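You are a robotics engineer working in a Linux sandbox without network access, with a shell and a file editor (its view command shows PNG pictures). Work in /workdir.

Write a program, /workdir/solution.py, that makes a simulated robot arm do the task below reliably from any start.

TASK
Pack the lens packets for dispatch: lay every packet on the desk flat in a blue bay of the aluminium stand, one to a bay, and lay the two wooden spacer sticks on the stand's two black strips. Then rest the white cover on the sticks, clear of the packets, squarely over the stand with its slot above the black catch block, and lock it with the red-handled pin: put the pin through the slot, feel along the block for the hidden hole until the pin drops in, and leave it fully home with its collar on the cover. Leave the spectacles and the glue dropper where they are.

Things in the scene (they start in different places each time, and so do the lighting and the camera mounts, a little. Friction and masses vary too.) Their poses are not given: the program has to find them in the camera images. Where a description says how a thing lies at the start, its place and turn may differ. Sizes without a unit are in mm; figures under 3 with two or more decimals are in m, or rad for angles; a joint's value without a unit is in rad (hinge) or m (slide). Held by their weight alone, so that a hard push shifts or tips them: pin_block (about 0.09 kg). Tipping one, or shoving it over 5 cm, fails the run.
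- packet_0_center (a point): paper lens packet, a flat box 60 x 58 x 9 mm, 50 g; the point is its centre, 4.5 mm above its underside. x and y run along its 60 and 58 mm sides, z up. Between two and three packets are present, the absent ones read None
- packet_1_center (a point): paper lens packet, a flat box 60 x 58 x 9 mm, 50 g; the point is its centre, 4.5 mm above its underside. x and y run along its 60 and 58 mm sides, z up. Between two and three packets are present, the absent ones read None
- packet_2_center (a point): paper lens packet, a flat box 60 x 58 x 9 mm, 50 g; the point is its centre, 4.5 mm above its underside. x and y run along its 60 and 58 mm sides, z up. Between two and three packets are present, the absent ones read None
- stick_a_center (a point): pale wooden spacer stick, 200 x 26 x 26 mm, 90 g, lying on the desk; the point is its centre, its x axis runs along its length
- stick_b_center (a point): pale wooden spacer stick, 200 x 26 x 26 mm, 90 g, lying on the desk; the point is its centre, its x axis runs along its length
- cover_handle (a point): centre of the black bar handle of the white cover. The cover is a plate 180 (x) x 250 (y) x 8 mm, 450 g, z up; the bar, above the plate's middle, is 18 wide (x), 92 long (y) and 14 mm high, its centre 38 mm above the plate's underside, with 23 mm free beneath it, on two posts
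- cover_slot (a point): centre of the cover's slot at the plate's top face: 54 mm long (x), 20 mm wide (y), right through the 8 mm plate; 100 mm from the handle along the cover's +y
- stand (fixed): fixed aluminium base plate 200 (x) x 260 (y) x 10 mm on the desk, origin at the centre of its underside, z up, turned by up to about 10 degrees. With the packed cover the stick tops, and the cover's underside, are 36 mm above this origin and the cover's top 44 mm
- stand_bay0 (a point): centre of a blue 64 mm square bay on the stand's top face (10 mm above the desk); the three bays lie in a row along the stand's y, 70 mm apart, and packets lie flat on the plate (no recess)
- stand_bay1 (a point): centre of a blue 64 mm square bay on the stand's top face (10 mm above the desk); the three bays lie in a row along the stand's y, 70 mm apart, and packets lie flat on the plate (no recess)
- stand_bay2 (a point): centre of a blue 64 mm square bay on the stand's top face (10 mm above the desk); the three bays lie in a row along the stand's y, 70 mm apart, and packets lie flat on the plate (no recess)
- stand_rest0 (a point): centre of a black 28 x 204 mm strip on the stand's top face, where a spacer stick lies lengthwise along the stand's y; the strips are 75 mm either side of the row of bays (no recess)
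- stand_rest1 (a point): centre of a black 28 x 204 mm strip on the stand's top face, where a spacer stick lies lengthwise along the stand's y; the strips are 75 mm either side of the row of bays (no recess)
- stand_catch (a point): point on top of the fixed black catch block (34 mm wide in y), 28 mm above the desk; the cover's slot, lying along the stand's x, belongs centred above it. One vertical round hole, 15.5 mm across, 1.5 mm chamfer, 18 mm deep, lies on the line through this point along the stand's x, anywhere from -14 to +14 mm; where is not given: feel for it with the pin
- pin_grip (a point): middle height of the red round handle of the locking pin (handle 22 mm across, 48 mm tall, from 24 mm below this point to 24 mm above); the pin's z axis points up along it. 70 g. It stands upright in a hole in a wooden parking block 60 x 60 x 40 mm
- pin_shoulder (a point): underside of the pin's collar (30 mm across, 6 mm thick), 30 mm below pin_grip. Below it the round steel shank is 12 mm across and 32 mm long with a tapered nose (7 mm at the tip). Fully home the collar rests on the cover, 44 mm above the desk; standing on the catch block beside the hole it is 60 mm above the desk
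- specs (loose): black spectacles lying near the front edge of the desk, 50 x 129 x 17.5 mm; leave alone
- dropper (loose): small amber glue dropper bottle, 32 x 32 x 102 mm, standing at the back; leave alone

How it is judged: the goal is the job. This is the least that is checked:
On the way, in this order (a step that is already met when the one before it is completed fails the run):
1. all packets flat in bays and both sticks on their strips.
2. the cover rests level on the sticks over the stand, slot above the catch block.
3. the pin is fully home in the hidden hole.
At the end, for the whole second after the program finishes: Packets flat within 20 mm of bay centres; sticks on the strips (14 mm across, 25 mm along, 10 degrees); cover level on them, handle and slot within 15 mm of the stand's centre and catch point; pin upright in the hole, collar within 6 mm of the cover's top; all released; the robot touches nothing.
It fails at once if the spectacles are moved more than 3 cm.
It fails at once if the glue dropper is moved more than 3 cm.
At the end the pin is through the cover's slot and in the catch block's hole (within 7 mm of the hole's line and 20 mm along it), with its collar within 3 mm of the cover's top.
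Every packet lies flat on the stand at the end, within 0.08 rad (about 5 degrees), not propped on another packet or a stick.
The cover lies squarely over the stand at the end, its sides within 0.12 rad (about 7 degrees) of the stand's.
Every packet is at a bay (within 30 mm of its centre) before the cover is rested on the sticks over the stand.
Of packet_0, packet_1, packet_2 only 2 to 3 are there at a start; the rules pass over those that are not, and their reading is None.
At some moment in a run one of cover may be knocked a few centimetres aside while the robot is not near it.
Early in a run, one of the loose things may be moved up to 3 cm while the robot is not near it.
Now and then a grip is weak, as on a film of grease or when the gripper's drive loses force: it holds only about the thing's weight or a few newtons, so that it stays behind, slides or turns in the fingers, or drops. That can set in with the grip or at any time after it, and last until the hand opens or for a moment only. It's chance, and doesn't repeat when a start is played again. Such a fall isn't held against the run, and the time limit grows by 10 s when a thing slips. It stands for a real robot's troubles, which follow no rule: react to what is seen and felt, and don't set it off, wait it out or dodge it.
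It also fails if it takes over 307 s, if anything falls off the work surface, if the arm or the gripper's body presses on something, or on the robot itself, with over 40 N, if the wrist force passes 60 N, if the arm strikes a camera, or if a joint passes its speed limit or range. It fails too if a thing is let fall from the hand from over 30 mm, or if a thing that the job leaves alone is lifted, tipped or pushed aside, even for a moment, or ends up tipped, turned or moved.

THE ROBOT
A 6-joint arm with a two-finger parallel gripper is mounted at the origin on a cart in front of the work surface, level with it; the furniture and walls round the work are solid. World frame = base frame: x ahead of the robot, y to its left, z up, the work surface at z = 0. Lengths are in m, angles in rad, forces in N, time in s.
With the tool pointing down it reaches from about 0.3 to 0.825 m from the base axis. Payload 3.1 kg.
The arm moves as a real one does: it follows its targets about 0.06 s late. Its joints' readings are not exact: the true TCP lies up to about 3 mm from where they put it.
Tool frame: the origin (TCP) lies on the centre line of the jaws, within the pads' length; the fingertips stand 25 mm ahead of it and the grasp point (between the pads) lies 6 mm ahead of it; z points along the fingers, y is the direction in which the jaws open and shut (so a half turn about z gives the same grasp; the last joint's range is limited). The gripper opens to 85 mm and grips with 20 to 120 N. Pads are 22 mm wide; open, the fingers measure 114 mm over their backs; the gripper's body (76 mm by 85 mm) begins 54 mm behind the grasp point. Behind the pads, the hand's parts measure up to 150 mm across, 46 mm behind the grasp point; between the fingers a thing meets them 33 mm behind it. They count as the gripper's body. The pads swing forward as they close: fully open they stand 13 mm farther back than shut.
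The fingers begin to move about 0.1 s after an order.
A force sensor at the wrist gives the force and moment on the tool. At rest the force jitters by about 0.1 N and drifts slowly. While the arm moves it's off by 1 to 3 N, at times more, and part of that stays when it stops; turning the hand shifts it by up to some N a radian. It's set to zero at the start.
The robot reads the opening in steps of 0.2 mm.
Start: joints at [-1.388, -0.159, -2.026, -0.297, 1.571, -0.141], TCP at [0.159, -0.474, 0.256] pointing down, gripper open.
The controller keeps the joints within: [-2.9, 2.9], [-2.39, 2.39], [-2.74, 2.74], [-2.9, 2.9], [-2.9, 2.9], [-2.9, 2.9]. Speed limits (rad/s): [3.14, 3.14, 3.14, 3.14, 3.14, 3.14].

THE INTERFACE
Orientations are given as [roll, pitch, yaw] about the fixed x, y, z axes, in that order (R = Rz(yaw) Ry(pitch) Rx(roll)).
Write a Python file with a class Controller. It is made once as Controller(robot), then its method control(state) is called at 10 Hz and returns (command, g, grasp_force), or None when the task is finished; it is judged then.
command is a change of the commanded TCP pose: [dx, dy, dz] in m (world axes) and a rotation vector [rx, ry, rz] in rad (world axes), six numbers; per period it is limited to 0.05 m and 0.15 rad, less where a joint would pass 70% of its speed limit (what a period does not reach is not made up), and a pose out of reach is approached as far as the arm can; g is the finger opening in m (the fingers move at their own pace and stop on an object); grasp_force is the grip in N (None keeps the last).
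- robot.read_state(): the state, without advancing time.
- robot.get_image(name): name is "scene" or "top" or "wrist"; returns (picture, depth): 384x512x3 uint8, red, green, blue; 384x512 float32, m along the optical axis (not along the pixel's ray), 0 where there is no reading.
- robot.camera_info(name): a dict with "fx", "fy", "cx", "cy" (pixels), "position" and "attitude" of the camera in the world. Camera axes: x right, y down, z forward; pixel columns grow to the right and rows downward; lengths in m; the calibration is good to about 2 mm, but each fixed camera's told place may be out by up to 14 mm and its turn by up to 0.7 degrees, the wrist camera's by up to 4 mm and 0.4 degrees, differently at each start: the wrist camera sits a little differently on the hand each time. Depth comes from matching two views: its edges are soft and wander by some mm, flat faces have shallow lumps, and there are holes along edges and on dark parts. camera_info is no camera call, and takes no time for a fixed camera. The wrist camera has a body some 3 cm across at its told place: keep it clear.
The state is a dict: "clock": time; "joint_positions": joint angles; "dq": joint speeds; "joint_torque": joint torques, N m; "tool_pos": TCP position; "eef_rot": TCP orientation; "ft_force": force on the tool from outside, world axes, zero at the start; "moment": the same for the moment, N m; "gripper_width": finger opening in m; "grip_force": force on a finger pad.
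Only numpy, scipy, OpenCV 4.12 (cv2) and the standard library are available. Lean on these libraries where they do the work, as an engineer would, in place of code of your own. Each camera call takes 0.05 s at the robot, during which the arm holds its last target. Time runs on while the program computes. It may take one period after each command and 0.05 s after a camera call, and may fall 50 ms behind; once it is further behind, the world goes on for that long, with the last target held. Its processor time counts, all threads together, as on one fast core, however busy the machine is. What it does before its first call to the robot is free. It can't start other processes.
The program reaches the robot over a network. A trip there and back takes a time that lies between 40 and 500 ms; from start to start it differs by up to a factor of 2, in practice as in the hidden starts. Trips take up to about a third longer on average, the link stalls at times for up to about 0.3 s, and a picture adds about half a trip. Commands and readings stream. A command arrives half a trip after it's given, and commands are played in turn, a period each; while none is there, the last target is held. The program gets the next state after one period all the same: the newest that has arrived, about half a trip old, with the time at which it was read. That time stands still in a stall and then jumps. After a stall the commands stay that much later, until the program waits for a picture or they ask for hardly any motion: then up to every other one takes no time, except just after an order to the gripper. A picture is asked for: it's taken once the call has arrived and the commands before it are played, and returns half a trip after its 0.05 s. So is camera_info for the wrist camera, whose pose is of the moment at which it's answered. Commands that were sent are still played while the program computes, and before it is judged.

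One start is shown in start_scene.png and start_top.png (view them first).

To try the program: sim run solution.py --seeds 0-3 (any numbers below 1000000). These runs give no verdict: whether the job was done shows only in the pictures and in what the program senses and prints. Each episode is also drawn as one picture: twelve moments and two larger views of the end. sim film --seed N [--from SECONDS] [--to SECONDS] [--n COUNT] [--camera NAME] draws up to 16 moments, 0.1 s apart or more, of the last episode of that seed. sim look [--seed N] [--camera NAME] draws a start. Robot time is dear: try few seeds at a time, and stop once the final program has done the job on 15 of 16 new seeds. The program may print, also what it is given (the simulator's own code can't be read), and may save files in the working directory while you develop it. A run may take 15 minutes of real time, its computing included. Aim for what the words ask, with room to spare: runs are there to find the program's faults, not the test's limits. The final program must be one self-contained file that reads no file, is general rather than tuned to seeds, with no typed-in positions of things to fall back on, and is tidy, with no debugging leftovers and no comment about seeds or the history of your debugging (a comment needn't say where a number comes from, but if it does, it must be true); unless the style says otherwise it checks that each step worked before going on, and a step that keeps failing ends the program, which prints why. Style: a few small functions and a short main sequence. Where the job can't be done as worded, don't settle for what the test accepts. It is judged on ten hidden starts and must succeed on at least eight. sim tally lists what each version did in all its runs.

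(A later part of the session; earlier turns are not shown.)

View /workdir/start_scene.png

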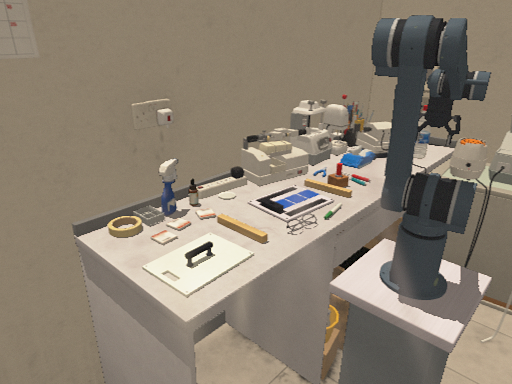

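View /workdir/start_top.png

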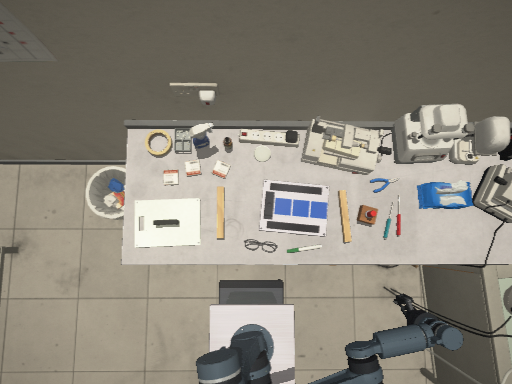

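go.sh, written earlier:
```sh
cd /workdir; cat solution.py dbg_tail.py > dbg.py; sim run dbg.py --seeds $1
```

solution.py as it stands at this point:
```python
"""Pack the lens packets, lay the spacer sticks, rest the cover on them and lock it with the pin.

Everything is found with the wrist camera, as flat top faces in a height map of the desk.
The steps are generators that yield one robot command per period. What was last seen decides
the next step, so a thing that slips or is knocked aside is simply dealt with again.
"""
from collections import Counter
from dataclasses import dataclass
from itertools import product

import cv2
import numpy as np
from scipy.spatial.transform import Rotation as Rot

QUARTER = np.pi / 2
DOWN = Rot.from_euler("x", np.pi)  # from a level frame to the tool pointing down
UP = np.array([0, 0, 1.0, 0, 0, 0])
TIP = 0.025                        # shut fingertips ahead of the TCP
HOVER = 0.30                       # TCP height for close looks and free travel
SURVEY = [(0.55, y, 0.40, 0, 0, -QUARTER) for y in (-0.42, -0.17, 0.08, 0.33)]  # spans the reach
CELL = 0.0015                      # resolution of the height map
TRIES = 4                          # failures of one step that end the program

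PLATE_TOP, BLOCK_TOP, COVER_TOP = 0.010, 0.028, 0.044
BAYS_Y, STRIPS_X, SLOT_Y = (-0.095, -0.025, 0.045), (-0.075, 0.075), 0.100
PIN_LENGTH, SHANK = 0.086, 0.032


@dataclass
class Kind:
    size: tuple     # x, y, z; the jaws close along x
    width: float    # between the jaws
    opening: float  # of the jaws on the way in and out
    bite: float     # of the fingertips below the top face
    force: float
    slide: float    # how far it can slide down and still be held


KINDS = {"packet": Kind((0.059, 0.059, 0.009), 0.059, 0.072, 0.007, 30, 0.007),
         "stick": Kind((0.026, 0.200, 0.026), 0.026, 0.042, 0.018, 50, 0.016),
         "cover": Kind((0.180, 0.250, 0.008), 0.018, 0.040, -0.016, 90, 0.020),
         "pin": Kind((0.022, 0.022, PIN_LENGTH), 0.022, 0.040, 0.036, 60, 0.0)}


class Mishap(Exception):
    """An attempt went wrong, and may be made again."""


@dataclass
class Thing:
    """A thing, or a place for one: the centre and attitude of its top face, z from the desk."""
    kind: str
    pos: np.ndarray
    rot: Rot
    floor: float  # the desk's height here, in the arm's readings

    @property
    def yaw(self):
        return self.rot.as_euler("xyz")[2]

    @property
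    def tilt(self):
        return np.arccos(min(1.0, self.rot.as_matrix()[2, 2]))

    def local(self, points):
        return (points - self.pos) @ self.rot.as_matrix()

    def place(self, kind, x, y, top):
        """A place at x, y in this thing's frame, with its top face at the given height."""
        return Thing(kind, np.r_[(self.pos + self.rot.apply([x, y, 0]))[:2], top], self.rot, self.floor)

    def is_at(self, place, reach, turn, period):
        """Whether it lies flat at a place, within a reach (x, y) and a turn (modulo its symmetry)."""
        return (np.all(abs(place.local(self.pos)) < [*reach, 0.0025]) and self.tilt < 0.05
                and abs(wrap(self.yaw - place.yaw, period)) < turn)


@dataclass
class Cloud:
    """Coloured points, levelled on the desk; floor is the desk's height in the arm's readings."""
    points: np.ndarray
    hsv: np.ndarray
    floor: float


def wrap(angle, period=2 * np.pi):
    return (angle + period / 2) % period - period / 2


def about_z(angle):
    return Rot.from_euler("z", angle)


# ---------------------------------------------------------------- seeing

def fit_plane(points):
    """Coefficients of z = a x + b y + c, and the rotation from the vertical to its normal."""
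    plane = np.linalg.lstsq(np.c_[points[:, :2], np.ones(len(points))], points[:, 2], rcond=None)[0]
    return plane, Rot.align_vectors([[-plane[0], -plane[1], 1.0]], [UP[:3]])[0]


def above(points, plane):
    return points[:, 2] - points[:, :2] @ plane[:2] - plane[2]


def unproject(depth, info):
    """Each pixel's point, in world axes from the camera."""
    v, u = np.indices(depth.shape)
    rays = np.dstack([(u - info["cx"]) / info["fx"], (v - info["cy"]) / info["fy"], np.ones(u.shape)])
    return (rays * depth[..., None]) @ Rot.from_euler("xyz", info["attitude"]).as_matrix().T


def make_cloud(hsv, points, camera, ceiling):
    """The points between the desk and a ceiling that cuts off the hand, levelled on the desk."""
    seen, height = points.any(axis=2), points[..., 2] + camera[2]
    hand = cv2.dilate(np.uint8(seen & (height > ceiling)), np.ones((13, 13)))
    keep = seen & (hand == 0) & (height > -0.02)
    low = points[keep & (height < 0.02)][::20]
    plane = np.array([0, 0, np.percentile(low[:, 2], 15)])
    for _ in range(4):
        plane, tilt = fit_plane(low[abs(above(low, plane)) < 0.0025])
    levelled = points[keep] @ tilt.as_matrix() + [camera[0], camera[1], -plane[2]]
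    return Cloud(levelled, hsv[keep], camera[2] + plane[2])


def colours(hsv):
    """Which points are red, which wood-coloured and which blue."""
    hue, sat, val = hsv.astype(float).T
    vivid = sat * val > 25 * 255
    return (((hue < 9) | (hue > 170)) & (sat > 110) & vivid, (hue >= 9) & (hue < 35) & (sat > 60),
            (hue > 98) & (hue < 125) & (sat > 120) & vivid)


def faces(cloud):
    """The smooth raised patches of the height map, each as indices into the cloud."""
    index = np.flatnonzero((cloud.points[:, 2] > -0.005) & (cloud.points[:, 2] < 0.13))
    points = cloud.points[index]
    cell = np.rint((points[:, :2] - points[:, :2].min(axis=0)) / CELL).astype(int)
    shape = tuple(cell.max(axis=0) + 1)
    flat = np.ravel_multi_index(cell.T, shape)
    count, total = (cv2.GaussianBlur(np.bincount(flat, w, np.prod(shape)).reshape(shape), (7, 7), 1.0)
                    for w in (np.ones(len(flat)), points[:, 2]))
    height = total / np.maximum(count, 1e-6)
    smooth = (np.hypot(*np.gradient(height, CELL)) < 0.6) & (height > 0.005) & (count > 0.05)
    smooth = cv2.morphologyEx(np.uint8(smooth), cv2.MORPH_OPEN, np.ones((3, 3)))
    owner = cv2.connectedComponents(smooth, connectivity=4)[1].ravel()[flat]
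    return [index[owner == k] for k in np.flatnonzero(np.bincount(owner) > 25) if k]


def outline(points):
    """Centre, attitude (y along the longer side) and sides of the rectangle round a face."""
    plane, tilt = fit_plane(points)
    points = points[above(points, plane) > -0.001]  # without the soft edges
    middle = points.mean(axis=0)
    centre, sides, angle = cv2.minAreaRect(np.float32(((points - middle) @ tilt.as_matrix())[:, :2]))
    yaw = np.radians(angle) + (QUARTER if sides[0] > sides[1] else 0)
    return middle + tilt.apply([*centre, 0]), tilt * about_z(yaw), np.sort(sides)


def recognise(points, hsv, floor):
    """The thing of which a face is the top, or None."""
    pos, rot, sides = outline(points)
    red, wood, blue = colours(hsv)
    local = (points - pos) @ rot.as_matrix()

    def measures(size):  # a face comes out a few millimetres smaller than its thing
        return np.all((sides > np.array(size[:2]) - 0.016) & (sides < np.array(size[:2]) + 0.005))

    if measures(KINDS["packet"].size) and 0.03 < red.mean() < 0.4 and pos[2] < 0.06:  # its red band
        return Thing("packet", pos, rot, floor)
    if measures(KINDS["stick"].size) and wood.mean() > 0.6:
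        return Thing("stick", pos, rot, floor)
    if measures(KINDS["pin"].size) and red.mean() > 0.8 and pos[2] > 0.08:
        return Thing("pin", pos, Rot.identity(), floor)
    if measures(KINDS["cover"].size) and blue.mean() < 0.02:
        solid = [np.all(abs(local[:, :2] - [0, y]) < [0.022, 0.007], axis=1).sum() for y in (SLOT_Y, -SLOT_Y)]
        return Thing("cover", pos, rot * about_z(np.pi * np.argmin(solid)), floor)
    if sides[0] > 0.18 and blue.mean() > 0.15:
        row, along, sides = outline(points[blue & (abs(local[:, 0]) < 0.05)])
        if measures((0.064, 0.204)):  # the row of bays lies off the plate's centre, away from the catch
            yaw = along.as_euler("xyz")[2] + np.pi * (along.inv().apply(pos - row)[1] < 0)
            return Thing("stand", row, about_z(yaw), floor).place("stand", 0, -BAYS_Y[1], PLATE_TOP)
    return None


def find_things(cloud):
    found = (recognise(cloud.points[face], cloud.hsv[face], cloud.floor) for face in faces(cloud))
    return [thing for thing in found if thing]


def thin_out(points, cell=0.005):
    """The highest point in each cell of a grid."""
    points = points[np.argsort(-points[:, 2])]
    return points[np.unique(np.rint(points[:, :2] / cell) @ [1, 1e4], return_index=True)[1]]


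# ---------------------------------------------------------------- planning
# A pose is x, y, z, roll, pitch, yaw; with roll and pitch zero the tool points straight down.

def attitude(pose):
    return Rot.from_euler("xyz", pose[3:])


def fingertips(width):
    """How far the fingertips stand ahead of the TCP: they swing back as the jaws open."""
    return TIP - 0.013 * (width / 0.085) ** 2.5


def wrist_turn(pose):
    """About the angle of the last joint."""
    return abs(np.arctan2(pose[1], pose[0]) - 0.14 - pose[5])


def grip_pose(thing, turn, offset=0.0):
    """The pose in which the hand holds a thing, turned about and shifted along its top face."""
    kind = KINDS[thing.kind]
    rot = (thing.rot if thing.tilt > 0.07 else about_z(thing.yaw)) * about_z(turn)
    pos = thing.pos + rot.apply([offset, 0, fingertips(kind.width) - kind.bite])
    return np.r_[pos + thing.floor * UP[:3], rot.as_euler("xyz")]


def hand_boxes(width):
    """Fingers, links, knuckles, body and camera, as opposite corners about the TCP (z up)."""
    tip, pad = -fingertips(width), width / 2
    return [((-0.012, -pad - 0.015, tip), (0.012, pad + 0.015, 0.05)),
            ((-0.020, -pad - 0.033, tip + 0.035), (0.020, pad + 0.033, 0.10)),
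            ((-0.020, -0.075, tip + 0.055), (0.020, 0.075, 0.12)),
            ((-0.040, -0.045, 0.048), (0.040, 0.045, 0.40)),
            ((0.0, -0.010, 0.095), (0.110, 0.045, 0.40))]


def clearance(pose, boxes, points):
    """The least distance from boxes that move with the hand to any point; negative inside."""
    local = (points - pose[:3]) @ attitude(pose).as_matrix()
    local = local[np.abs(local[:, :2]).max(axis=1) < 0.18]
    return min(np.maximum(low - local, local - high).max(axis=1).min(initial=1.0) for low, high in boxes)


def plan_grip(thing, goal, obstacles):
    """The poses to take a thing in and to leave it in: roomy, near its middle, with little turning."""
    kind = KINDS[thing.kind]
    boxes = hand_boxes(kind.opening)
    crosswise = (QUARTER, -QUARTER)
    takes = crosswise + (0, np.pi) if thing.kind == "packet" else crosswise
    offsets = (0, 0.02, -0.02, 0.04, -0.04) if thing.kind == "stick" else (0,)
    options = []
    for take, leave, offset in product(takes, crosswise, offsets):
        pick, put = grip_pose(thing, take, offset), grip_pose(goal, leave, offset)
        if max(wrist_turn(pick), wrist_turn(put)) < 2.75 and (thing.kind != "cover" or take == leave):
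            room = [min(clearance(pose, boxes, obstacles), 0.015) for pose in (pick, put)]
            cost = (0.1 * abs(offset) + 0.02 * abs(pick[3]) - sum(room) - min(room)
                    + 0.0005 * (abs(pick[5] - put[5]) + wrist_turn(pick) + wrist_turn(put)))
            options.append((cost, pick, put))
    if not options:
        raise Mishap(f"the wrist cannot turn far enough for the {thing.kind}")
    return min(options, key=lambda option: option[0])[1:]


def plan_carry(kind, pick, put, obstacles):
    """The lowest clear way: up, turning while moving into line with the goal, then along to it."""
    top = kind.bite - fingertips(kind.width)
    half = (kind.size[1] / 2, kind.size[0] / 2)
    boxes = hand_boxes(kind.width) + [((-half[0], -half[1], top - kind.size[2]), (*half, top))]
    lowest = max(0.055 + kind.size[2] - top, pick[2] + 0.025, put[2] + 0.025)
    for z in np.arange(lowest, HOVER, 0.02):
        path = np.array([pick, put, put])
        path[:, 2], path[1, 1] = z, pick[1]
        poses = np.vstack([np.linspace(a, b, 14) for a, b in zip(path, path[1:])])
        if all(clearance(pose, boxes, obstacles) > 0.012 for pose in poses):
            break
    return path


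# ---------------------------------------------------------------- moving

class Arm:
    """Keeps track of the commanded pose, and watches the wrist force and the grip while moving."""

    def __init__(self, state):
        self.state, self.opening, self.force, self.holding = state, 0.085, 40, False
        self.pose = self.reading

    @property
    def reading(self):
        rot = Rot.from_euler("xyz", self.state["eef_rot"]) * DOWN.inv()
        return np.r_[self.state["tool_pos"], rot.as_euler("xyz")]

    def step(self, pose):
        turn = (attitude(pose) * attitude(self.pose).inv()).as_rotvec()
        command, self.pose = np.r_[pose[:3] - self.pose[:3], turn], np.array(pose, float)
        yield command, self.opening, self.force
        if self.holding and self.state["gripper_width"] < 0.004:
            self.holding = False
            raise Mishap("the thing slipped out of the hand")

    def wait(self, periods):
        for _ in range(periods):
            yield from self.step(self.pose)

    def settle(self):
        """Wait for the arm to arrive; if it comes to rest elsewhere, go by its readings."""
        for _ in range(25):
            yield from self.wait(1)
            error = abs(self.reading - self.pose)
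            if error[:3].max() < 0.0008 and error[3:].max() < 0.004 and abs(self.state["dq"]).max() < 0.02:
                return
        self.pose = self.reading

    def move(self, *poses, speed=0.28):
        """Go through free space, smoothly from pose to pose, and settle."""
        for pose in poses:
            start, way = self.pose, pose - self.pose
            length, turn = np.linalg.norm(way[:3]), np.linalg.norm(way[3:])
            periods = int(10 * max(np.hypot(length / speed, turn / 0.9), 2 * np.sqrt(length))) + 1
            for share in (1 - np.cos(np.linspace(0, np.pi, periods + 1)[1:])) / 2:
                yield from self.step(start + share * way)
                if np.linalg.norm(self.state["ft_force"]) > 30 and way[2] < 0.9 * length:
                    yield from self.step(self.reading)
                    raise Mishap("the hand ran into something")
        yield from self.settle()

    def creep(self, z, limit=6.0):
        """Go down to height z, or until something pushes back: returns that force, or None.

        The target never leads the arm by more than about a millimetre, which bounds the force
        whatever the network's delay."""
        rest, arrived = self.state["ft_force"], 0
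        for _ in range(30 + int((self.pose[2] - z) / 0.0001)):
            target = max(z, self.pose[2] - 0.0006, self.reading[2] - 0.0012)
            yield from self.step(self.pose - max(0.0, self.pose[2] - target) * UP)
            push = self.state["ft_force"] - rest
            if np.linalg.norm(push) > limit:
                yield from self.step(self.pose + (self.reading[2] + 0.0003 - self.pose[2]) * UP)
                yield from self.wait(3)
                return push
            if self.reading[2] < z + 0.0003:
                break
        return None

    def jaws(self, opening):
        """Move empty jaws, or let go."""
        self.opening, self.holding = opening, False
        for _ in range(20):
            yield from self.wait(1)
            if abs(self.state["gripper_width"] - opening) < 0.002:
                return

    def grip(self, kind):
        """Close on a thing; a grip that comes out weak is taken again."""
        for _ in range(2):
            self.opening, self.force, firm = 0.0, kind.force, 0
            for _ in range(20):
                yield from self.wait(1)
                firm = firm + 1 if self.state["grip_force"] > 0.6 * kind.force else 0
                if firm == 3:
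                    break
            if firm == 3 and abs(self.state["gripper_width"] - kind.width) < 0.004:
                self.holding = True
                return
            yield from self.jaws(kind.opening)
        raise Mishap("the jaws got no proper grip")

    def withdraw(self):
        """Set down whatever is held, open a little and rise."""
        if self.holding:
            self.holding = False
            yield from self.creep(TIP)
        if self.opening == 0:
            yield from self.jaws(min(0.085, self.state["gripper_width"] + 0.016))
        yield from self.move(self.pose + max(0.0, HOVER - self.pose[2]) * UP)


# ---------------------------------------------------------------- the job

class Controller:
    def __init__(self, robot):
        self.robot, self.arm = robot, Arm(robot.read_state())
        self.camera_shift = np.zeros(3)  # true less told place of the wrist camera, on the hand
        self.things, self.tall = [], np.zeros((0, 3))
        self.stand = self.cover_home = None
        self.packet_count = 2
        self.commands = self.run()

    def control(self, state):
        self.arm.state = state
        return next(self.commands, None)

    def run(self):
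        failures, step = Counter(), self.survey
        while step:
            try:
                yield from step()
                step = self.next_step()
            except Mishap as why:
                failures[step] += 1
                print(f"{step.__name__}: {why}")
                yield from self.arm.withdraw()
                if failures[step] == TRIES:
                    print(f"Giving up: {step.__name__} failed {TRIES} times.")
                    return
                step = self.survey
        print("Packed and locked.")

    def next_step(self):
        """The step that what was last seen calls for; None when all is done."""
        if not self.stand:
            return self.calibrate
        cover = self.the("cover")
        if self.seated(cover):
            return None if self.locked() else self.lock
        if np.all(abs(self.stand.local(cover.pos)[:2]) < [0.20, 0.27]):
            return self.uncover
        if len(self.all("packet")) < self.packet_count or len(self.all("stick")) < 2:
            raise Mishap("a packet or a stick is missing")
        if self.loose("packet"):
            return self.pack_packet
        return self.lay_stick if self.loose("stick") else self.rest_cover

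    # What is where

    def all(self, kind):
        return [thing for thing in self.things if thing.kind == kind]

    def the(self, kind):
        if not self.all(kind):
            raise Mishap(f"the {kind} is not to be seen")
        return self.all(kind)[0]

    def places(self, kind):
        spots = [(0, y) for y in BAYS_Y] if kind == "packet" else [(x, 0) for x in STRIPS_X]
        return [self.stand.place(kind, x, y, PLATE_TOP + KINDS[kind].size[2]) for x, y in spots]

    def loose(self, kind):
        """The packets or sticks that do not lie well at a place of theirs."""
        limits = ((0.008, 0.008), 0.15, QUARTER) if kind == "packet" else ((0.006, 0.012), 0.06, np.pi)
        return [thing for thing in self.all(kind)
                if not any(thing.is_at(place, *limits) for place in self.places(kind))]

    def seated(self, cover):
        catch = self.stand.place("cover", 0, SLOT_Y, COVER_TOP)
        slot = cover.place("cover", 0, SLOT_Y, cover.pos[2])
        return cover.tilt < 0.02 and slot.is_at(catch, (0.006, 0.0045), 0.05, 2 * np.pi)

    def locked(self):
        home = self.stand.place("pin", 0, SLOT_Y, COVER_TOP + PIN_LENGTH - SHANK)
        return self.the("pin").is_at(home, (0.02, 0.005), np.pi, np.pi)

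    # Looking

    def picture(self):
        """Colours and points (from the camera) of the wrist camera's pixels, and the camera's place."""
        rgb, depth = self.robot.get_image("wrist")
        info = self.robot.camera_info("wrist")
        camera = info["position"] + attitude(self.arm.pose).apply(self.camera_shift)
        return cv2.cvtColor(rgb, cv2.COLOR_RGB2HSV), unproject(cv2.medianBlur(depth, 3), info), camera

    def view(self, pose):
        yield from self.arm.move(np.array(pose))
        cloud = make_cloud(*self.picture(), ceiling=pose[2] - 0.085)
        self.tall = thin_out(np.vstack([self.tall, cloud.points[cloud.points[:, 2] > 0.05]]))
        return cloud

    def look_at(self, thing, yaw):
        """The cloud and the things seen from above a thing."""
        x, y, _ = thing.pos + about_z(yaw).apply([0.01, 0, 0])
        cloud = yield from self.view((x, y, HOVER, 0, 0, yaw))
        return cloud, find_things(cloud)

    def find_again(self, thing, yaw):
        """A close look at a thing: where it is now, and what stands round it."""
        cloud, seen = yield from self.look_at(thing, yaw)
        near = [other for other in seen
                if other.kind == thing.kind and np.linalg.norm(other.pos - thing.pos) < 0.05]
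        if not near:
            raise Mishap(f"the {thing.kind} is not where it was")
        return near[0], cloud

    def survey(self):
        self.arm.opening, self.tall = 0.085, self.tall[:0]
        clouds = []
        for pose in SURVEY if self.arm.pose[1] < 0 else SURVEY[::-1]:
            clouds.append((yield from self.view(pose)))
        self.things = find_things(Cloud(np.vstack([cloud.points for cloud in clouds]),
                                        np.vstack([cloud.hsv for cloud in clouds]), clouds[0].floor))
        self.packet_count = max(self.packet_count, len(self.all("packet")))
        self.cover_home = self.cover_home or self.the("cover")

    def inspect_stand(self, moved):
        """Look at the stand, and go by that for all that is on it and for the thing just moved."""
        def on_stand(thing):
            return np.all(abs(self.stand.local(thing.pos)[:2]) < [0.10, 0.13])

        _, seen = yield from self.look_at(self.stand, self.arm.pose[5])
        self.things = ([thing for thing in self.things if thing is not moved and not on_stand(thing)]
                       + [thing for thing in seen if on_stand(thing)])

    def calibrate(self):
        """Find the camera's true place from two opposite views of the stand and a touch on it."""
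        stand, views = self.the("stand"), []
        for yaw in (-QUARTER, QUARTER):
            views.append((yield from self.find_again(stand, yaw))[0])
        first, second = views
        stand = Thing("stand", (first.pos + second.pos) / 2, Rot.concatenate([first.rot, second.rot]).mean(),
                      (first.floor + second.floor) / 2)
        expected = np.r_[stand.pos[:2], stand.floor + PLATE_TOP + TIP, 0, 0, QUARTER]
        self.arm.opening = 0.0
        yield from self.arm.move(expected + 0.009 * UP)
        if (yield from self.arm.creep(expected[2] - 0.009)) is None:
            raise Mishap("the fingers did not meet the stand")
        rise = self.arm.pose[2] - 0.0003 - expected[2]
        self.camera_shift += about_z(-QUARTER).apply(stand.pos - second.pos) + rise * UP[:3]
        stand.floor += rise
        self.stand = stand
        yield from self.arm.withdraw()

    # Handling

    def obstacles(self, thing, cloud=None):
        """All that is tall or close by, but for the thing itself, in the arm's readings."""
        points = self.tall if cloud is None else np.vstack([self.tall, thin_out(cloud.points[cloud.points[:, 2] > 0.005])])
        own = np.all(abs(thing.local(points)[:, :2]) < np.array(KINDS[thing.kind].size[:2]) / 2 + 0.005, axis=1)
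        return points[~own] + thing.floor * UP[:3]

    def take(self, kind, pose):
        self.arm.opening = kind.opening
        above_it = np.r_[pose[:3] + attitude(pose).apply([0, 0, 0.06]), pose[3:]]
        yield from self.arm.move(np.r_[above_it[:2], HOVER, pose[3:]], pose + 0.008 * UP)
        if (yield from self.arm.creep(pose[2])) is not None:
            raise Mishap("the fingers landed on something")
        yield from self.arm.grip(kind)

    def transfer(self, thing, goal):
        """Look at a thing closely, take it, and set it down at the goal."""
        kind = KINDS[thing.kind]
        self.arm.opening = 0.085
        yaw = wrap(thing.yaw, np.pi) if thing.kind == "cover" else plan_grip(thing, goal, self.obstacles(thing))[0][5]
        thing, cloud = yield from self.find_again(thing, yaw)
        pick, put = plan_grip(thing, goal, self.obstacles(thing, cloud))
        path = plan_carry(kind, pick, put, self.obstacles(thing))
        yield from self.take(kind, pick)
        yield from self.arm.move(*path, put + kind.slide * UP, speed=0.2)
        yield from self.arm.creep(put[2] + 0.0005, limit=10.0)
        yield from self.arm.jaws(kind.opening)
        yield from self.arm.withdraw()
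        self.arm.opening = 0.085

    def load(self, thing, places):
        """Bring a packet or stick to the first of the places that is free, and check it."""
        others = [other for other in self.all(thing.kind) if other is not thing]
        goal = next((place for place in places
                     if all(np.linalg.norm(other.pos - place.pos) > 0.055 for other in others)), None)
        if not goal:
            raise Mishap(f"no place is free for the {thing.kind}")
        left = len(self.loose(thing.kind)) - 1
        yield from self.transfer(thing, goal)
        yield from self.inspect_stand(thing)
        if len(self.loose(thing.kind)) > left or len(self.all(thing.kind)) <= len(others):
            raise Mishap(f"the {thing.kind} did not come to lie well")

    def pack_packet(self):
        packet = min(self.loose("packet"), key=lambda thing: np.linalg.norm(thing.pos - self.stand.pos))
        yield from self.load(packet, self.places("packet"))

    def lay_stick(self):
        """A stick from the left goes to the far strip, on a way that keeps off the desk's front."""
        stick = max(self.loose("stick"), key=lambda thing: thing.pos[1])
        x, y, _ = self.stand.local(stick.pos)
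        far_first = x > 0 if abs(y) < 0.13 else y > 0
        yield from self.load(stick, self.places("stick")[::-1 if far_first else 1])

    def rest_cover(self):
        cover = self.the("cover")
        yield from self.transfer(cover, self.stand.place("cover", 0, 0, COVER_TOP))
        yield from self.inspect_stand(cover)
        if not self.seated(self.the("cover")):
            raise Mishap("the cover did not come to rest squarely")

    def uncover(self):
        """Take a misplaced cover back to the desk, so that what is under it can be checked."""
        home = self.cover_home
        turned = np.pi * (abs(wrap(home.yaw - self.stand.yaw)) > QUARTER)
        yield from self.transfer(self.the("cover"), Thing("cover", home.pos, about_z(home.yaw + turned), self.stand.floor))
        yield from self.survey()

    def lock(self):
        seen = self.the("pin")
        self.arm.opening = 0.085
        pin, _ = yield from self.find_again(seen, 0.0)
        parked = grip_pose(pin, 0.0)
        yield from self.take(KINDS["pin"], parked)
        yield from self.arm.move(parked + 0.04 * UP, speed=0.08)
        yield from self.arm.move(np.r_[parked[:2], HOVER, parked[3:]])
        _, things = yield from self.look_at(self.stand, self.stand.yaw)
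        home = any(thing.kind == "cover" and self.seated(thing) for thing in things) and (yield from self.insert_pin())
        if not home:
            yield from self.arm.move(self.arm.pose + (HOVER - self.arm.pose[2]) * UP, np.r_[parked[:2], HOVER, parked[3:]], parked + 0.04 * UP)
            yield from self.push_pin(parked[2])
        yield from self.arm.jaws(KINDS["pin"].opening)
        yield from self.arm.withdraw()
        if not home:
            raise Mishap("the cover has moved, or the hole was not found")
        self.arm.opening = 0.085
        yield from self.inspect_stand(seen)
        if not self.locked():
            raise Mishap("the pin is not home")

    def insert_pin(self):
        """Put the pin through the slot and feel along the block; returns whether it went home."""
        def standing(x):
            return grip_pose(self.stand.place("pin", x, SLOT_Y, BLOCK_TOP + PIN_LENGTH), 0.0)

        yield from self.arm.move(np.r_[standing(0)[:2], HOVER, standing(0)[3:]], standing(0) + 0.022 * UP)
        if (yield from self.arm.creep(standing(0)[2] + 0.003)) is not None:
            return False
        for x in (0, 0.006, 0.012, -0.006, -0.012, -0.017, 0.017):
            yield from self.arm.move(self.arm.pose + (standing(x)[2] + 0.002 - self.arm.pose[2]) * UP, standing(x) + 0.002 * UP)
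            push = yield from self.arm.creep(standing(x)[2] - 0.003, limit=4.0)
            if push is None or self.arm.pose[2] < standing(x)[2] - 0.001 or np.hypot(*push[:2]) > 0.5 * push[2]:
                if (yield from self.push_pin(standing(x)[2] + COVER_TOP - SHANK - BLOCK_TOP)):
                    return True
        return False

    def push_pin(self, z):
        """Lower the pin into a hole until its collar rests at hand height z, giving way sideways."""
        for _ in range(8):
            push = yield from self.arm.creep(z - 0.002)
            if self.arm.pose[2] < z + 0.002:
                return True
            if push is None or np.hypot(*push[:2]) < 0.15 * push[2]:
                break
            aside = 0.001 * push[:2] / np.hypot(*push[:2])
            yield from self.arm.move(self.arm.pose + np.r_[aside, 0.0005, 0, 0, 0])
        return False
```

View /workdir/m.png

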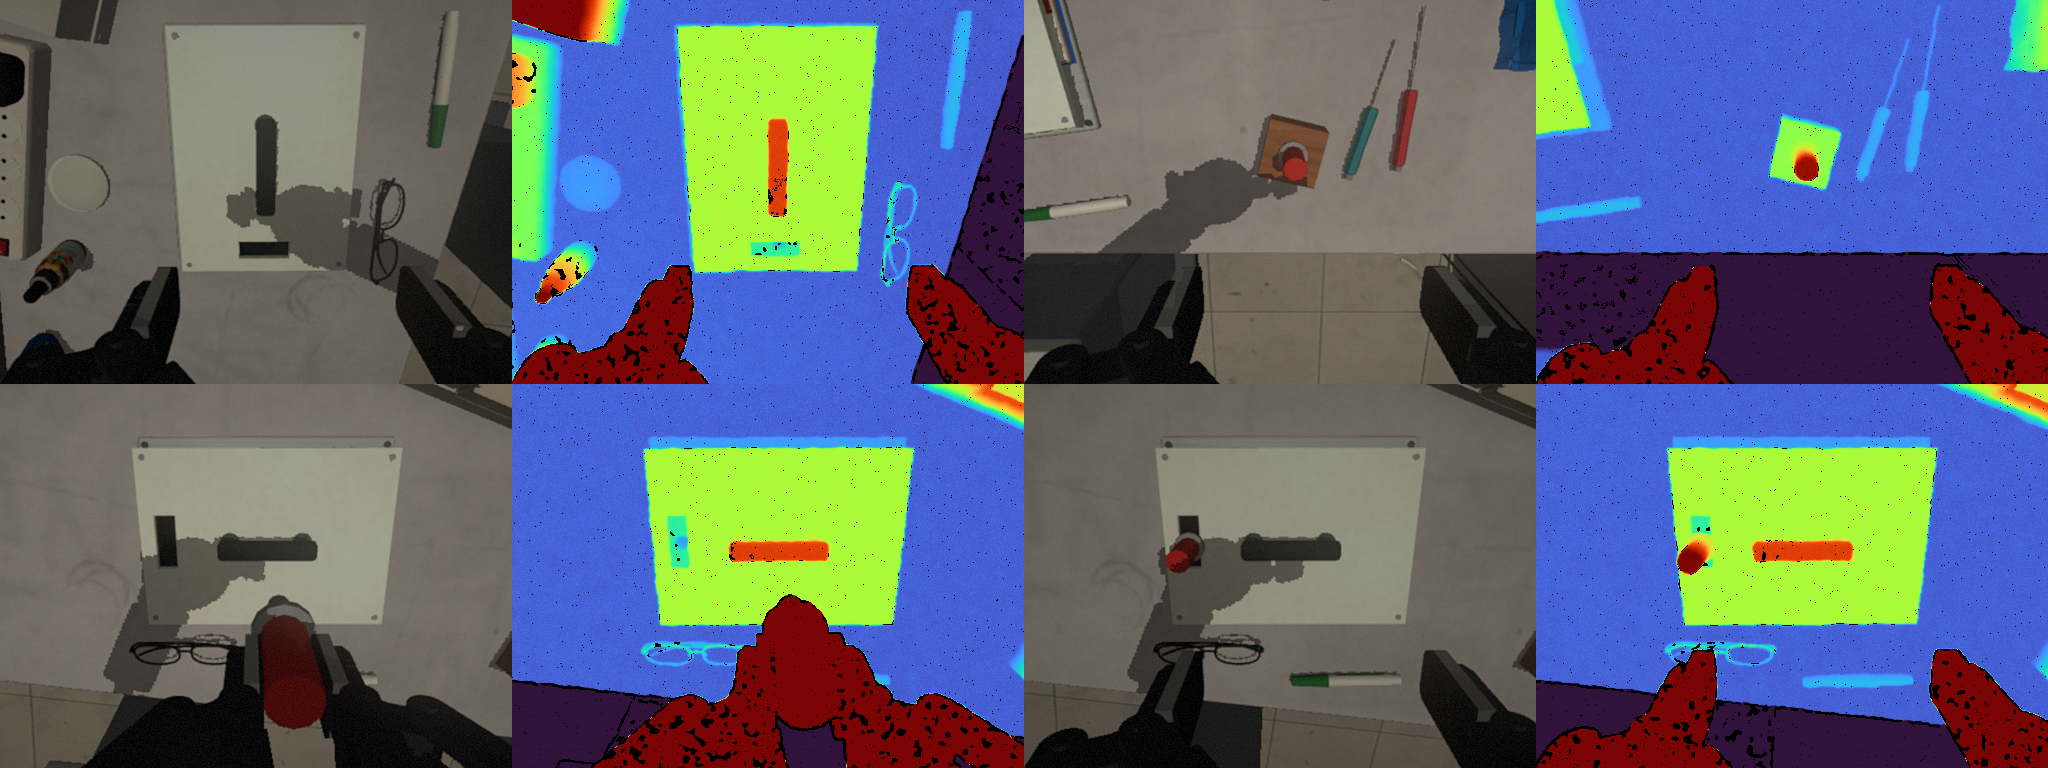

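```bash
cd /workdir; python3 - <<'E'
s=open('solution.py').read()
def rep(a,b):
    global s
    assert s.count(a)==1,a
    s=s.replace(a,b)
rep('''    def settle(self):''','''    def settle(self, within):''')
rep('''error[:3].max() < 0.0008 and error[3:].max() < 0.004 and''','''error[:3].max() < within and error[3:].max() < 5 * within and''')
rep('''speed=0.28):
        """Go through free space, smoothly from pose to pose, and settle."""''','''speed=0.3, within=0.0008):
        """Go through free space, smoothly from pose to pose, and settle unless within is None."""''')
rep('''        yield from self.settle()
''','''        if within:
            yield from self.settle(within)
''')
rep('''        rest, arrived = self.state["ft_force"], 0
        for _ in range(30 + int((self.pose[2] - z) / 0.0001)):''','''        rest, overdue = self.state["ft_force"], 0
        for _ in range(30 + int((self.pose[2] - z) / 0.0001)):''')
rep('''            if self.reading[2] < z + 0.0003:
                break''','''            overdue += self.pose[2] < z + 1e-6
            if self.reading[2] < z + 0.0003 or overdue > 8:
                break''')
rep('''max(0.0, HOVER - self.pose[2]) * UP)''','''max(0.0, HOVER - self.pose[2]) * UP, within=None)''')
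rep('''        yield from self.arm.move(np.array(pose))''','''        yield from self.arm.move(np.array(pose), within=0.002)''')
rep('''        near = [other for other in seen
                if other.kind == thing.kind and np.linalg.norm(other.pos - thing.pos) < 0.05]
        if not near:
            raise Mishap(f"the {thing.kind} is not where it was")
        return near[0], cloud''','''        reach = 0.045 if thing.kind == "packet" else 0.09
        near = [other for other in seen if other.kind == thing.kind and apart(other, thing) < reach]
        if not near:
            raise Mishap(f"the {thing.kind} is not where it was")
        return min(near, key=lambda other: apart(other, thing)), cloud''')
rep('''def about_z(angle):''','''def apart(a, b):
    return np.linalg.norm(a.pos - b.pos)


def about_z(angle):''')
rep("np.linalg.norm(other.pos - place.pos) > 0.055","apart(other, place) > 0.055")
rep("np.linalg.norm(thing.pos - self.stand.pos))","apart(thing, self.stand))")
rep("def plan_grip(thing, goal, obstacles):","def plan_grip(thing, goal, obstacles, yaw):")
rep("0.0005 * (abs(pick[5] - put[5]) + wrist_turn(pick) + wrist_turn(put)))","0.0005 * (abs(yaw - pick[5]) + abs(pick[5] - put[5])))")
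rep("plan_grip(thing, goal, self.obstacles(thing))[0][5]","plan_grip(thing, goal, self.obstacles(thing), self.arm.pose[5])[0][5]")
rep("plan_grip(thing, goal, self.obstacles(thing, cloud))","plan_grip(thing, goal, self.obstacles(thing, cloud), yaw)")
rep(" or np.hypot(*push[:2]) > 0.5 * push[2]:",":")
open('solution.py','w').write(s)
E
bash go.sh 10-15
```

```text
seed 10: ran (183.07 s, 1.18 s of it while the program computed)
  peaks (forces smoothed over 0.04 s; joint_speed as a share of its limit): {'wrist_N': 20.66, 'joint_speed': 0.52}
  printed:
    9.2 survey cov(439 318 8 y-0.30) sti(413 -417 26 y2.43) sta(547 -89 10 y-0.01) sti(551 115 26 y1.82) pin(498 -456 94 y0.00) pac(612 346 9 y2.86) pac(666 238 9 y1.03)
    24.2 creep [-8.   2.3  9.8] to 26.4 at [545.1 -89.5  36.2]
    25.7 calibrate (array([ 2.0498, -2.6501,  0.7375]), array([ 0.5445, -0.092 ,  0.01  ]), np.float64(-0.014), np.float64(0.0012))
    27.6 plan [0.661 0.233 0.022 0.    0.    1.035] [ 0.543 -0.187  0.033  0.     0.     1.557] z 0.077 room 16 65
    32.9 grip w 58.9 f 34
    41.6 inspect_stand pac(-1.9 -92.1 18.8 y-0.002 t0.003)
    43.8 plan [0.608 0.342 0.022 0.    0.    1.293] [ 0.544 -0.117  0.033  0.     0.     1.557] z 0.077 room 102 84
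    48.5 grip w 56.9 f 34
    57.2 inspect_stand pac(-1.8 -92.6 18.6 y0.013 t0.003) pac(-1.6 -24.4 18.7 y-0.007 t0.003)
    59.9 plan [0.546 0.11  0.034 0.    0.    0.25 ] [ 0.619 -0.093  0.044  0.     0.     1.557] z 0.087 room 66 54
    64.7 grip w 24.7 f 54
    74.6 inspect_stand sti(74.7 1.6 35.9 y-0.001 t0.012)
    76.6 plan [ 0.384 -0.452  0.033  0.     0.     0.858] [ 0.469 -0.131  0.044  0.     0.     1.557] z 0.147 room 29 1000
    81.7 grip w 24.7 f 55
    92.4 inspect_stand sti(-77.1 0.6 35.9 y-0.004 t0.003) sti(75.0 1.5 35.9 y-0.006 t0.011)
    95.5 plan [ 0.469  0.383  0.05   0.     0.    -1.871] [ 0.544 -0.092  0.086  0.     0.    -1.584] z 0.111 room 92 88
    102.3 grip w 16.0 f 90
    102.7 WEAK 38.35198402404785 0.016644 [0.4656 0.3792 0.0639]
    rest_cover: the thing slipped out of the hand
    102.9 weak ends 0.0 0.0 [0.4662 0.3795 0.0982]
    110.9 survey cov(-88.3 470.7 8.0 y-0.285 t0.000) sta(-0.3 1.0 10.0 y0.003 t0.000) sti(-76.6 2.6 36.0 y-0.007 t0.007) pin(-43.1 -366.0 94.0 y0.014 t0.000) pac(-1.5 -89.0 18.6 y0.010 t0.001) pac(-0.8 -21.9 18.7 y0.009 t0.006) sti(74.9 4.5 36.0 y0.000 t0.001)
    114.7 plan [0.463 0.379 0.05  0.    0.    1.265] [ 0.544 -0.092  0.086  0.     0.     1.557] z 0.111 room 1000 89
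    120.9 grip w 16.0 f 90
    132.3 inspect_stand cov(-1.5 -0.4 44.0 y-0.002 t0.000)
    140.0 grip w 20.4 f 59
    140.1 WEAK 8.210465020383708 0.021681000000000002 [ 0.4948 -0.4584  0.0836]
    140.4 weak ends 58.57367474483979 0.020586 [ 0.4922 -0.4559  0.0898]
    152.6 creep [2.9 0.1 3.5] to 100.7 at [  0.5 100.1 100.2]
    178.4 creep [-3.5  0.3  7.1] to 85.7 at [  6.7 100.1  86.5]
    181.1 inspect_stand cov(-2.9 2.0 44.0 y0.006 t0.000) pin(6.7 103.1 97.9 y0.014 t0.000)
    Packed and locked.
    d/run_2180763.pk
seed 11: ran (188.11 s, 0.92 s of it while the program computed)
  peaks (forces smoothed over 0.04 s; joint_speed as a share of its limit): {'wrist_N': 19.02, 'joint_speed': 0.51}
  printed:
    8.9 survey cov(445 332 8 y-0.03) sti(465 110 26 y1.67) sti(503 -345 26 y0.82) sta(552 -124 10 y-0.14) pin(454 -451 94 y0.00) pac(615 199 9 y0.19) pac(633 304 9 y1.20)
    20.4 creep [-6.8  1.6  7.8] to 26.5 at [ 552.3 -127.5   36.2]
    21.9 calibrate (array([ 3.3818, -0.4053,  0.6809]), array([ 0.552 , -0.1274,  0.01  ]), np.float64(-0.143), np.float64(0.0012))
    23.5 plan [0.614 0.194 0.023 0.    0.    1.771] [ 0.538 -0.221  0.033  0.     0.     1.428] z 0.077 room 64 71
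    28.3 grip w 56.9 f 33
    37.3 inspect_stand pac(-1.5 -94.1 18.6 y0.007 t0.007)
    39.4 plan [0.632 0.299 0.023 0.    0.    1.203] [ 0.548 -0.152  0.033  0.     0.     1.428] z 0.077 room 71 76
    44.3 grip w 58.9 f 34
    52.7 inspect_stand pac(-1.4 -93.6 18.6 y-0.007 t0.006) pac(-1.1 -23.5 18.7 y-0.007 t0.004)
    55.1 plan [0.445 0.103 0.034 0.    0.    0.101] [ 0.623 -0.158  0.044  0.     0.     1.428] z 0.087 room 1000 12
    60.6 grip w 24.7 f 54
    72.6 inspect_stand sti(75.2 0.1 36.0 y-0.006 t0.003)
    75.7 plan [ 0.503 -0.35   0.034  0.     0.    -0.754] [ 0.478 -0.117  0.044  0.     0.    -1.714] z 0.147 room 22 1000
    80.4 grip w 24.7 f 55
    91.5 inspect_stand sti(-76.2 -0.8 36.0 y-0.004 t0.006) sti(76.2 1.3 36.0 y-0.002 t0.002)
    94.6 plan [0.431 0.359 0.05  0.    0.    1.537] [ 0.552 -0.127  0.086  0.     0.     1.428] z 0.111 room 1000 81
    101.0 grip w 16.0 f 90
    114.7 inspect_stand cov(-1.1 -0.8 44.0 y0.002 t0.000)
    122.5 grip w 20.6 f 59
    136.5 creep [-0.2  0.2  5.1] to 100.8 at [  0.7  99.9 103. ]
    140.1 creep [-1.2 -0.   4.9] to 100.8 at [  4.7  99.8 103. ]
    176.1 creep [-0.9  0.1  4.5] to 100.8 at [ -3.5  99.9 102.8]
    183.7 creep [ 0.4 -0.5  7.4] to 85.8 at [-11.5 100.1  87. ]
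    186.3 inspect_stand cov(-2.8 1.2 44.0 y-0.000 t0.000) pin(-13.2 101.5 98.0 y0.143 t0.000)
    Packed and locked.
    d/run_2180515.pk
seed 12: ran (208.01 s, 0.64 s of it while the program computed)
  peaks (forces smoothed over 0.04 s; joint_speed as a share of its limit): {'wrist_N': 18.04, 'joint_speed': 0.5}
  printed:
    8.9 survey cov(453 339 8 y0.39) sti(454 110 26 y1.94) sti(462 -354 26 y1.09) pin(414 -447 94 y0.00) sta(559 -77 10 y-0.10) pac(616 364 9 y1.84) pac(656 250 9 y0.52) pac(675 121 9 y1.13)
    20.9 creep [-6.2  1.6  7.7] to 31.1 at [558.3 -75.   36.2]
    22.4 calibrate (array([-1.5809, -0.8445, -3.9475]), array([ 0.558 , -0.0749,  0.01  ]), np.float64(-0.1), np.float64(0.0012))
    24.5 plan [0.674 0.122 0.022 0.    0.    2.7  ] [ 0.548 -0.169  0.033  0.     0.     1.471] z 0.077 room 18 68
    30.0 grip w 56.9 f 34
    39.8 inspect_stand pac(-1.7 -95.0 18.7 y-0.004 t0.006)
    41.9 plan [0.656 0.25  0.023 0.    0.    2.049] [ 0.555 -0.1    0.033  0.     0.     1.471] z 0.077 room 36 81
    49.3 grip w 58.9 f 34
    58.1 inspect_stand pac(-1.4 -94.6 18.6 y-0.030 t0.003) pac(-1.4 -24.7 18.7 y0.000 t0.003)
    60.5 plan [0.615 0.365 0.022 0.    0.    0.257] [ 0.562 -0.03   0.033  0.     0.     1.471] z 0.077 room 97 63
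    67.2 grip w 56.9 f 34
    77.0 inspect_stand pac(-1.4 -94.7 18.7 y-0.010 t0.004) pac(-1.6 -24.4 18.7 y-0.001 t0.001) pac(-1.0 44.9 18.6 y-0.001 t0.002)
    79.2 plan [0.434 0.101 0.033 0.    0.    0.373] [ 0.631 -0.102  0.044  0.     0.     1.471] z 0.087 room 1000 46
    84.3 grip w 24.7 f 54
    94.7 inspect_stand sti(74.8 1.8 35.9 y-0.003 t0.006)
    97.7 plan [ 0.425 -0.336  0.033  0.     0.    -0.484] [ 0.487 -0.028  0.044  0.     0.    -1.671] z 0.087 room 18 1000
    103.3 grip w 24.7 f 54
    103.4 WEAK 25.670895874500275 0.025404000000000003 [ 0.4249 -0.3361  0.0336]
    103.8 weak ends 55.409806966781616 0.024747 [ 0.4219 -0.3332  0.062 ]
    116.5 inspect_stand sti(-76.5 1.1 35.9 y-0.005 t0.001) sti(75.2 4.0 35.9 y-0.003 t0.004)
    119.8 plan [0.472 0.369 0.05  0.    0.    1.957] [ 0.558 -0.075  0.086  0.     0.     1.471] z 0.111 room 1000 84
    126.1 grip w 16.0 f 90
    139.8 inspect_stand cov(-1.0 -1.8 43.9 y0.001 t0.000)
    147.2 grip w 20.6 f 45
    160.7 creep [-0.9  0.4  4.6] to 100.8 at [  0.7 100.  102.9]
    164.2 creep [-1.6  0.   6.1] to 100.8 at [  4.6 100.1 102.9]
    203.7 creep [-3.4  0.3  5.4] to 85.8 at [ -3.7 100.   87. ]
    206.3 inspect_stand cov(-2.3 1.0 43.9 y0.004 t0.000) pin(-4.1 102.0 97.8 y0.100 t0.000)
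    Packed and locked.
    d/run_2180787.pk
seed 13: ran (219.02 s, 0.8 s of it while the program computed)
  peaks (forces smoothed over 0.04 s; joint_speed as a share of its limit): {'wrist_N': 19.71, 'joint_speed': 0.49}
  printed:
    9.7 survey cov(438 335 8 y-0.26) sti(421 -466 26 y1.47) sta(520 -91 10 y-0.07) pin(492 -348 94 y0.00) sti(574 195 26 y2.38) pac(616 351 9 y0.70) pac(625 106 9 y0.77)
    23.3 creep [-8.2  1.6 10.2] to 30.5 at [521.7 -92.3  36.1]
    24.9 calibrate (array([-0.5627,  0.7483, -3.3127]), array([ 0.5213, -0.0921,  0.01  ]), np.float64(-0.076), np.float64(0.0011))
    26.6 plan [0.625 0.105 0.023 0.    0.    0.796] [ 0.514 -0.187  0.033  0.     0.     1.495] z 0.077 room 18 95
    32.6 grip w 58.9 f 34
    41.7 inspect_stand pac(-1.9 -94.6 18.6 y-0.002 t0.001)
    44.3 plan [0.618 0.347 0.023 0.    0.    2.258] [ 0.519 -0.117  0.033  0.     0.     1.495] z 0.077 room 131 102
    50.0 grip w 56.9 f 33
    50.3 WEAK 11.986036598682404 0.057597 [0.618  0.3471 0.0226]
    57.0 weak ends 10.308394432067871 0.057597 [ 0.5195 -0.1169  0.0336]
    59.4 inspect_stand pac(-1.5 -93.7 18.6 y-0.007 t0.003) pac(-2.0 -23.1 18.6 y-0.008 t0.000)
    61.6 plan [0.587 0.205 0.034 0.    0.    0.812] [ 0.595 -0.118  0.043  0.     0.    -1.646] z 0.087 room 79 45
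    70.2 grip w 25.2 f 39
    70.3 WEAK 15.466285943984985 0.025623 [0.5868 0.2051 0.0339]
    70.7 weak ends 55.37509739398956 0.024747 [0.5838 0.2043 0.0554]
    97.2 inspect_stand sti(75.3 -1.9 35.9 y0.002 t0.002)
    100.3 plan [ 0.461 -0.471  0.034  0.     0.    -0.088] [ 0.443 -0.126  0.043  0.     0.    -1.646] z 0.147 room 27 1000
    106.3 grip w 24.7 f 55
    119.6 inspect_stand sti(-77.4 -0.6 35.9 y-0.002 t0.001) sti(75.4 -3.1 35.9 y-0.007 t0.001)
    122.5 plan [0.452 0.295 0.05  0.    0.    1.31 ] [ 0.521 -0.092  0.086  0.     0.     1.495] z 0.111 room 1000 127
    129.6 grip w 16.0 f 90
    143.5 inspect_stand cov(-0.5 -1.3 43.9 y0.000 t0.000)
    151.9 grip w 20.4 f 59
    166.1 creep [-0.3  0.2  4.8] to 100.7 at [  0.7  99.9 102.9]
    169.8 creep [-1.9  0.3  6.6] to 100.7 at [  4.6  99.7 102.8]
    175.7 creep [-0.8  0.   4.3] to 100.7 at [ 14.5 100.4 102.9]
    214.6 creep [-7.9  2.6  6.2] to 85.7 at [-11.9 100.   86.8]
    217.2 inspect_stand cov(-2.8 2.4 43.9 y-0.001 t0.000) pin(-13.4 102.4 98.0 y0.076 t0.000)
    Packed and locked.
    d/run_2181016.pk
seed 14: ran (153.8 s, 0.95 s of it while the program computed)
  peaks (forces smoothed over 0.04 s; joint_speed as a share of its limit): {'wrist_N': 17.5, 'joint_speed': 0.51}
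  printed:
    8.7 survey cov(460 325 8 y-1.69) sti(434 -369 26 y1.77) sti(475 92 26 y1.55) sta(522 -161 10 y0.11) pin(518 -460 93 y0.00) pac(656 278 9 y2.12) pac(668 23 8 y2.25)
    21.6 creep [-6.9  2.8  7.9] to 29.8 at [ 522.7 -162.6   36.2]
    23.1 calibrate (array([ 1.6244,  0.1826, -2.6186]), array([ 0.5223, -0.1624,  0.01  ]), np.float64(0.105), np.float64(0.0012))
    24.8 plan [0.668 0.019 0.023 0.    0.    2.257] [ 0.532 -0.257  0.033  0.     0.     1.676] z 0.077 room 18 57
    30.0 grip w 58.9 f 34
    38.5 inspect_stand pac(-1.0 -94.7 18.6 y-0.010 t0.006)
    40.9 plan [0.656 0.275 0.023 0.    0.    0.565] [ 0.525 -0.187  0.033  0.     0.     1.676] z 0.077 room 32 74
    47.2 grip w 56.9 f 34
    56.6 inspect_stand pac(-1.5 -25.2 18.6 y0.000 t0.004) pac(-1.2 -94.3 18.6 y0.026 t0.003)
    59.1 plan [ 0.515  0.088  0.034  0.     0.    -0.026] [ 0.601 -0.194  0.044  0.     0.    -1.465] z 0.087 room 1000 18
    64.7 grip w 24.7 f 54
    76.6 inspect_stand sti(75.1 -1.2 35.9 y0.000 t0.008)
    78.9 plan [ 0.435 -0.372  0.033  0.     0.    -2.934] [ 0.448 -0.17   0.044  0.     0.    -1.465] z 0.087 room 28 1000
    84.9 grip w 24.7 f 55
    96.1 inspect_stand sti(-76.8 3.1 35.9 y-0.003 t0.003) sti(75.7 -0.5 35.9 y-0.005 t0.001)
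    100.4 plan [ 0.473  0.277  0.05   0.     0.    -0.123] [ 0.522 -0.162  0.086  0.     0.     1.676] z 0.111 room 1000 84
    107.5 grip w 16.0 f 91
    122.7 inspect_stand cov(-0.6 0.2 43.9 y0.001 t0.000)
    132.8 grip w 20.4 f 59
    149.5 creep [0.8 0.3 7.9] to 85.7 at [ 0.7 99.9 86.5]
    152.1 inspect_stand cov(-2.2 2.4 43.9 y0.008 t0.000) pin(0.6 101.5 97.8 y-0.105 t0.000)
    Packed and locked.
    d/run_2182617.pk
seed 15: ran (199.52 s, 1.19 s of it while the program computed)
  peaks (forces smoothed over 0.04 s; joint_speed as a share of its limit): {'wrist_N': 19.18, 'joint_speed': 0.5}
  printed:
    10.0 survey sti(443 76 26 y1.43) cov(463 331 8 y-0.07) sti(498 -344 26 y1.63) sta(533 -153 10 y0.11) pin(519 -461 94 y0.00) pac(625 224 9 y3.06) pac(634 340 9 y0.60) pac(660 112 9 y2.46)
    22.9 creep [-3.6  1.4  5. ] to 29.0 at [ 529.1 -152.8   36.2]
    24.4 calibrate (array([-1.641 , -4.4546, -1.8179]), array([ 0.5288, -0.1526,  0.01  ]), np.float64(0.109), np.float64(0.0012))
    26.4 plan [0.654 0.109 0.023 0.    0.    0.875] [ 0.539 -0.247  0.033  0.     0.     1.679] z 0.077 room 22 59
    32.5 grip w 56.9 f 33
    41.7 inspect_stand pac(-1.1 -94.5 18.7 y-0.009 t0.003)
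    43.9 plan [0.619 0.222 0.023 0.    0.    1.496] [ 0.532 -0.178  0.033  0.     0.     1.679] z 0.077 room 63 70
    49.3 grip w 56.9 f 33
    58.7 inspect_stand pac(-0.9 -23.2 18.7 y-0.007 t0.001) pac(-0.8 -93.0 18.7 y0.000 t0.004)
    61.6 plan [0.631 0.339 0.022 0.    0.    2.16 ] [ 0.524 -0.108  0.033  0.     0.     1.679] z 0.077 room 115 92
    67.0 grip w 56.9 f 34
    76.9 inspect_stand pac(-0.5 46.5 18.7 y-0.008 t0.002) pac(-0.8 -23.0 18.7 y0.000 t0.003) pac(-0.2 -93.3 18.7 y-0.013 t0.004)
    80.2 plan [ 0.477  0.069  0.034  0.     0.    -0.139] [ 0.608 -0.184  0.044  0.     0.    -1.462] z 0.087 room 1000 12
    86.2 grip w 24.7 f 54
    99.2 inspect_stand sti(75.5 -1.7 36.0 y-0.013 t0.007)
    101.9 plan [ 0.493 -0.345  0.034  0.     0.     0.051] [ 0.454 -0.161  0.044  0.     0.    -1.462] z 0.107 room 28 1000
    107.4 grip w 24.7 f 54
    119.2 inspect_stand sti(-76.5 0.4 36.1 y0.005 t0.002) sti(76.2 -0.9 36.1 y-0.004 t0.004)
    122.4 plan [0.387 0.317 0.05  0.    0.    1.494] [ 0.529 -0.153  0.086  0.     0.     1.679] z 0.111 room 1000 79
    129.6 grip w 16.0 f 90
    143.8 inspect_stand cov(-0.8 -0.8 44.1 y-0.004 t0.000)
    155.2 grip w 20.6 f 59
    170.4 creep [-1.7  1.   6.2] to 100.8 at [  0.7  99.7 102.7]
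    175.8 creep [ 6.7 -0.7 -2.4] to 85.8 at [  6.6 100.3  97.9]
    197.3 inspect_stand cov(-3.1 1.3 44.1 y-0.002 t0.000) pin(8.4 101.8 98.2 y-0.109 t0.000)
    Packed and locked.
    d/run_2183926.pk
seed 10 drawn, picture: /workdir/pics/film_9_10.png
seed 11 drawn, picture: /workdir/pics/film_9_11.png
seed 12 drawn, picture: /workdir/pics/film_9_12.png
seed 13 drawn, picture: /workdir/pics/film_9_13.png
seed 14 drawn, picture: /workdir/pics/film_9_14.png
seed 15 drawn, picture: /workdir/pics/film_9_15.png
6 run
```

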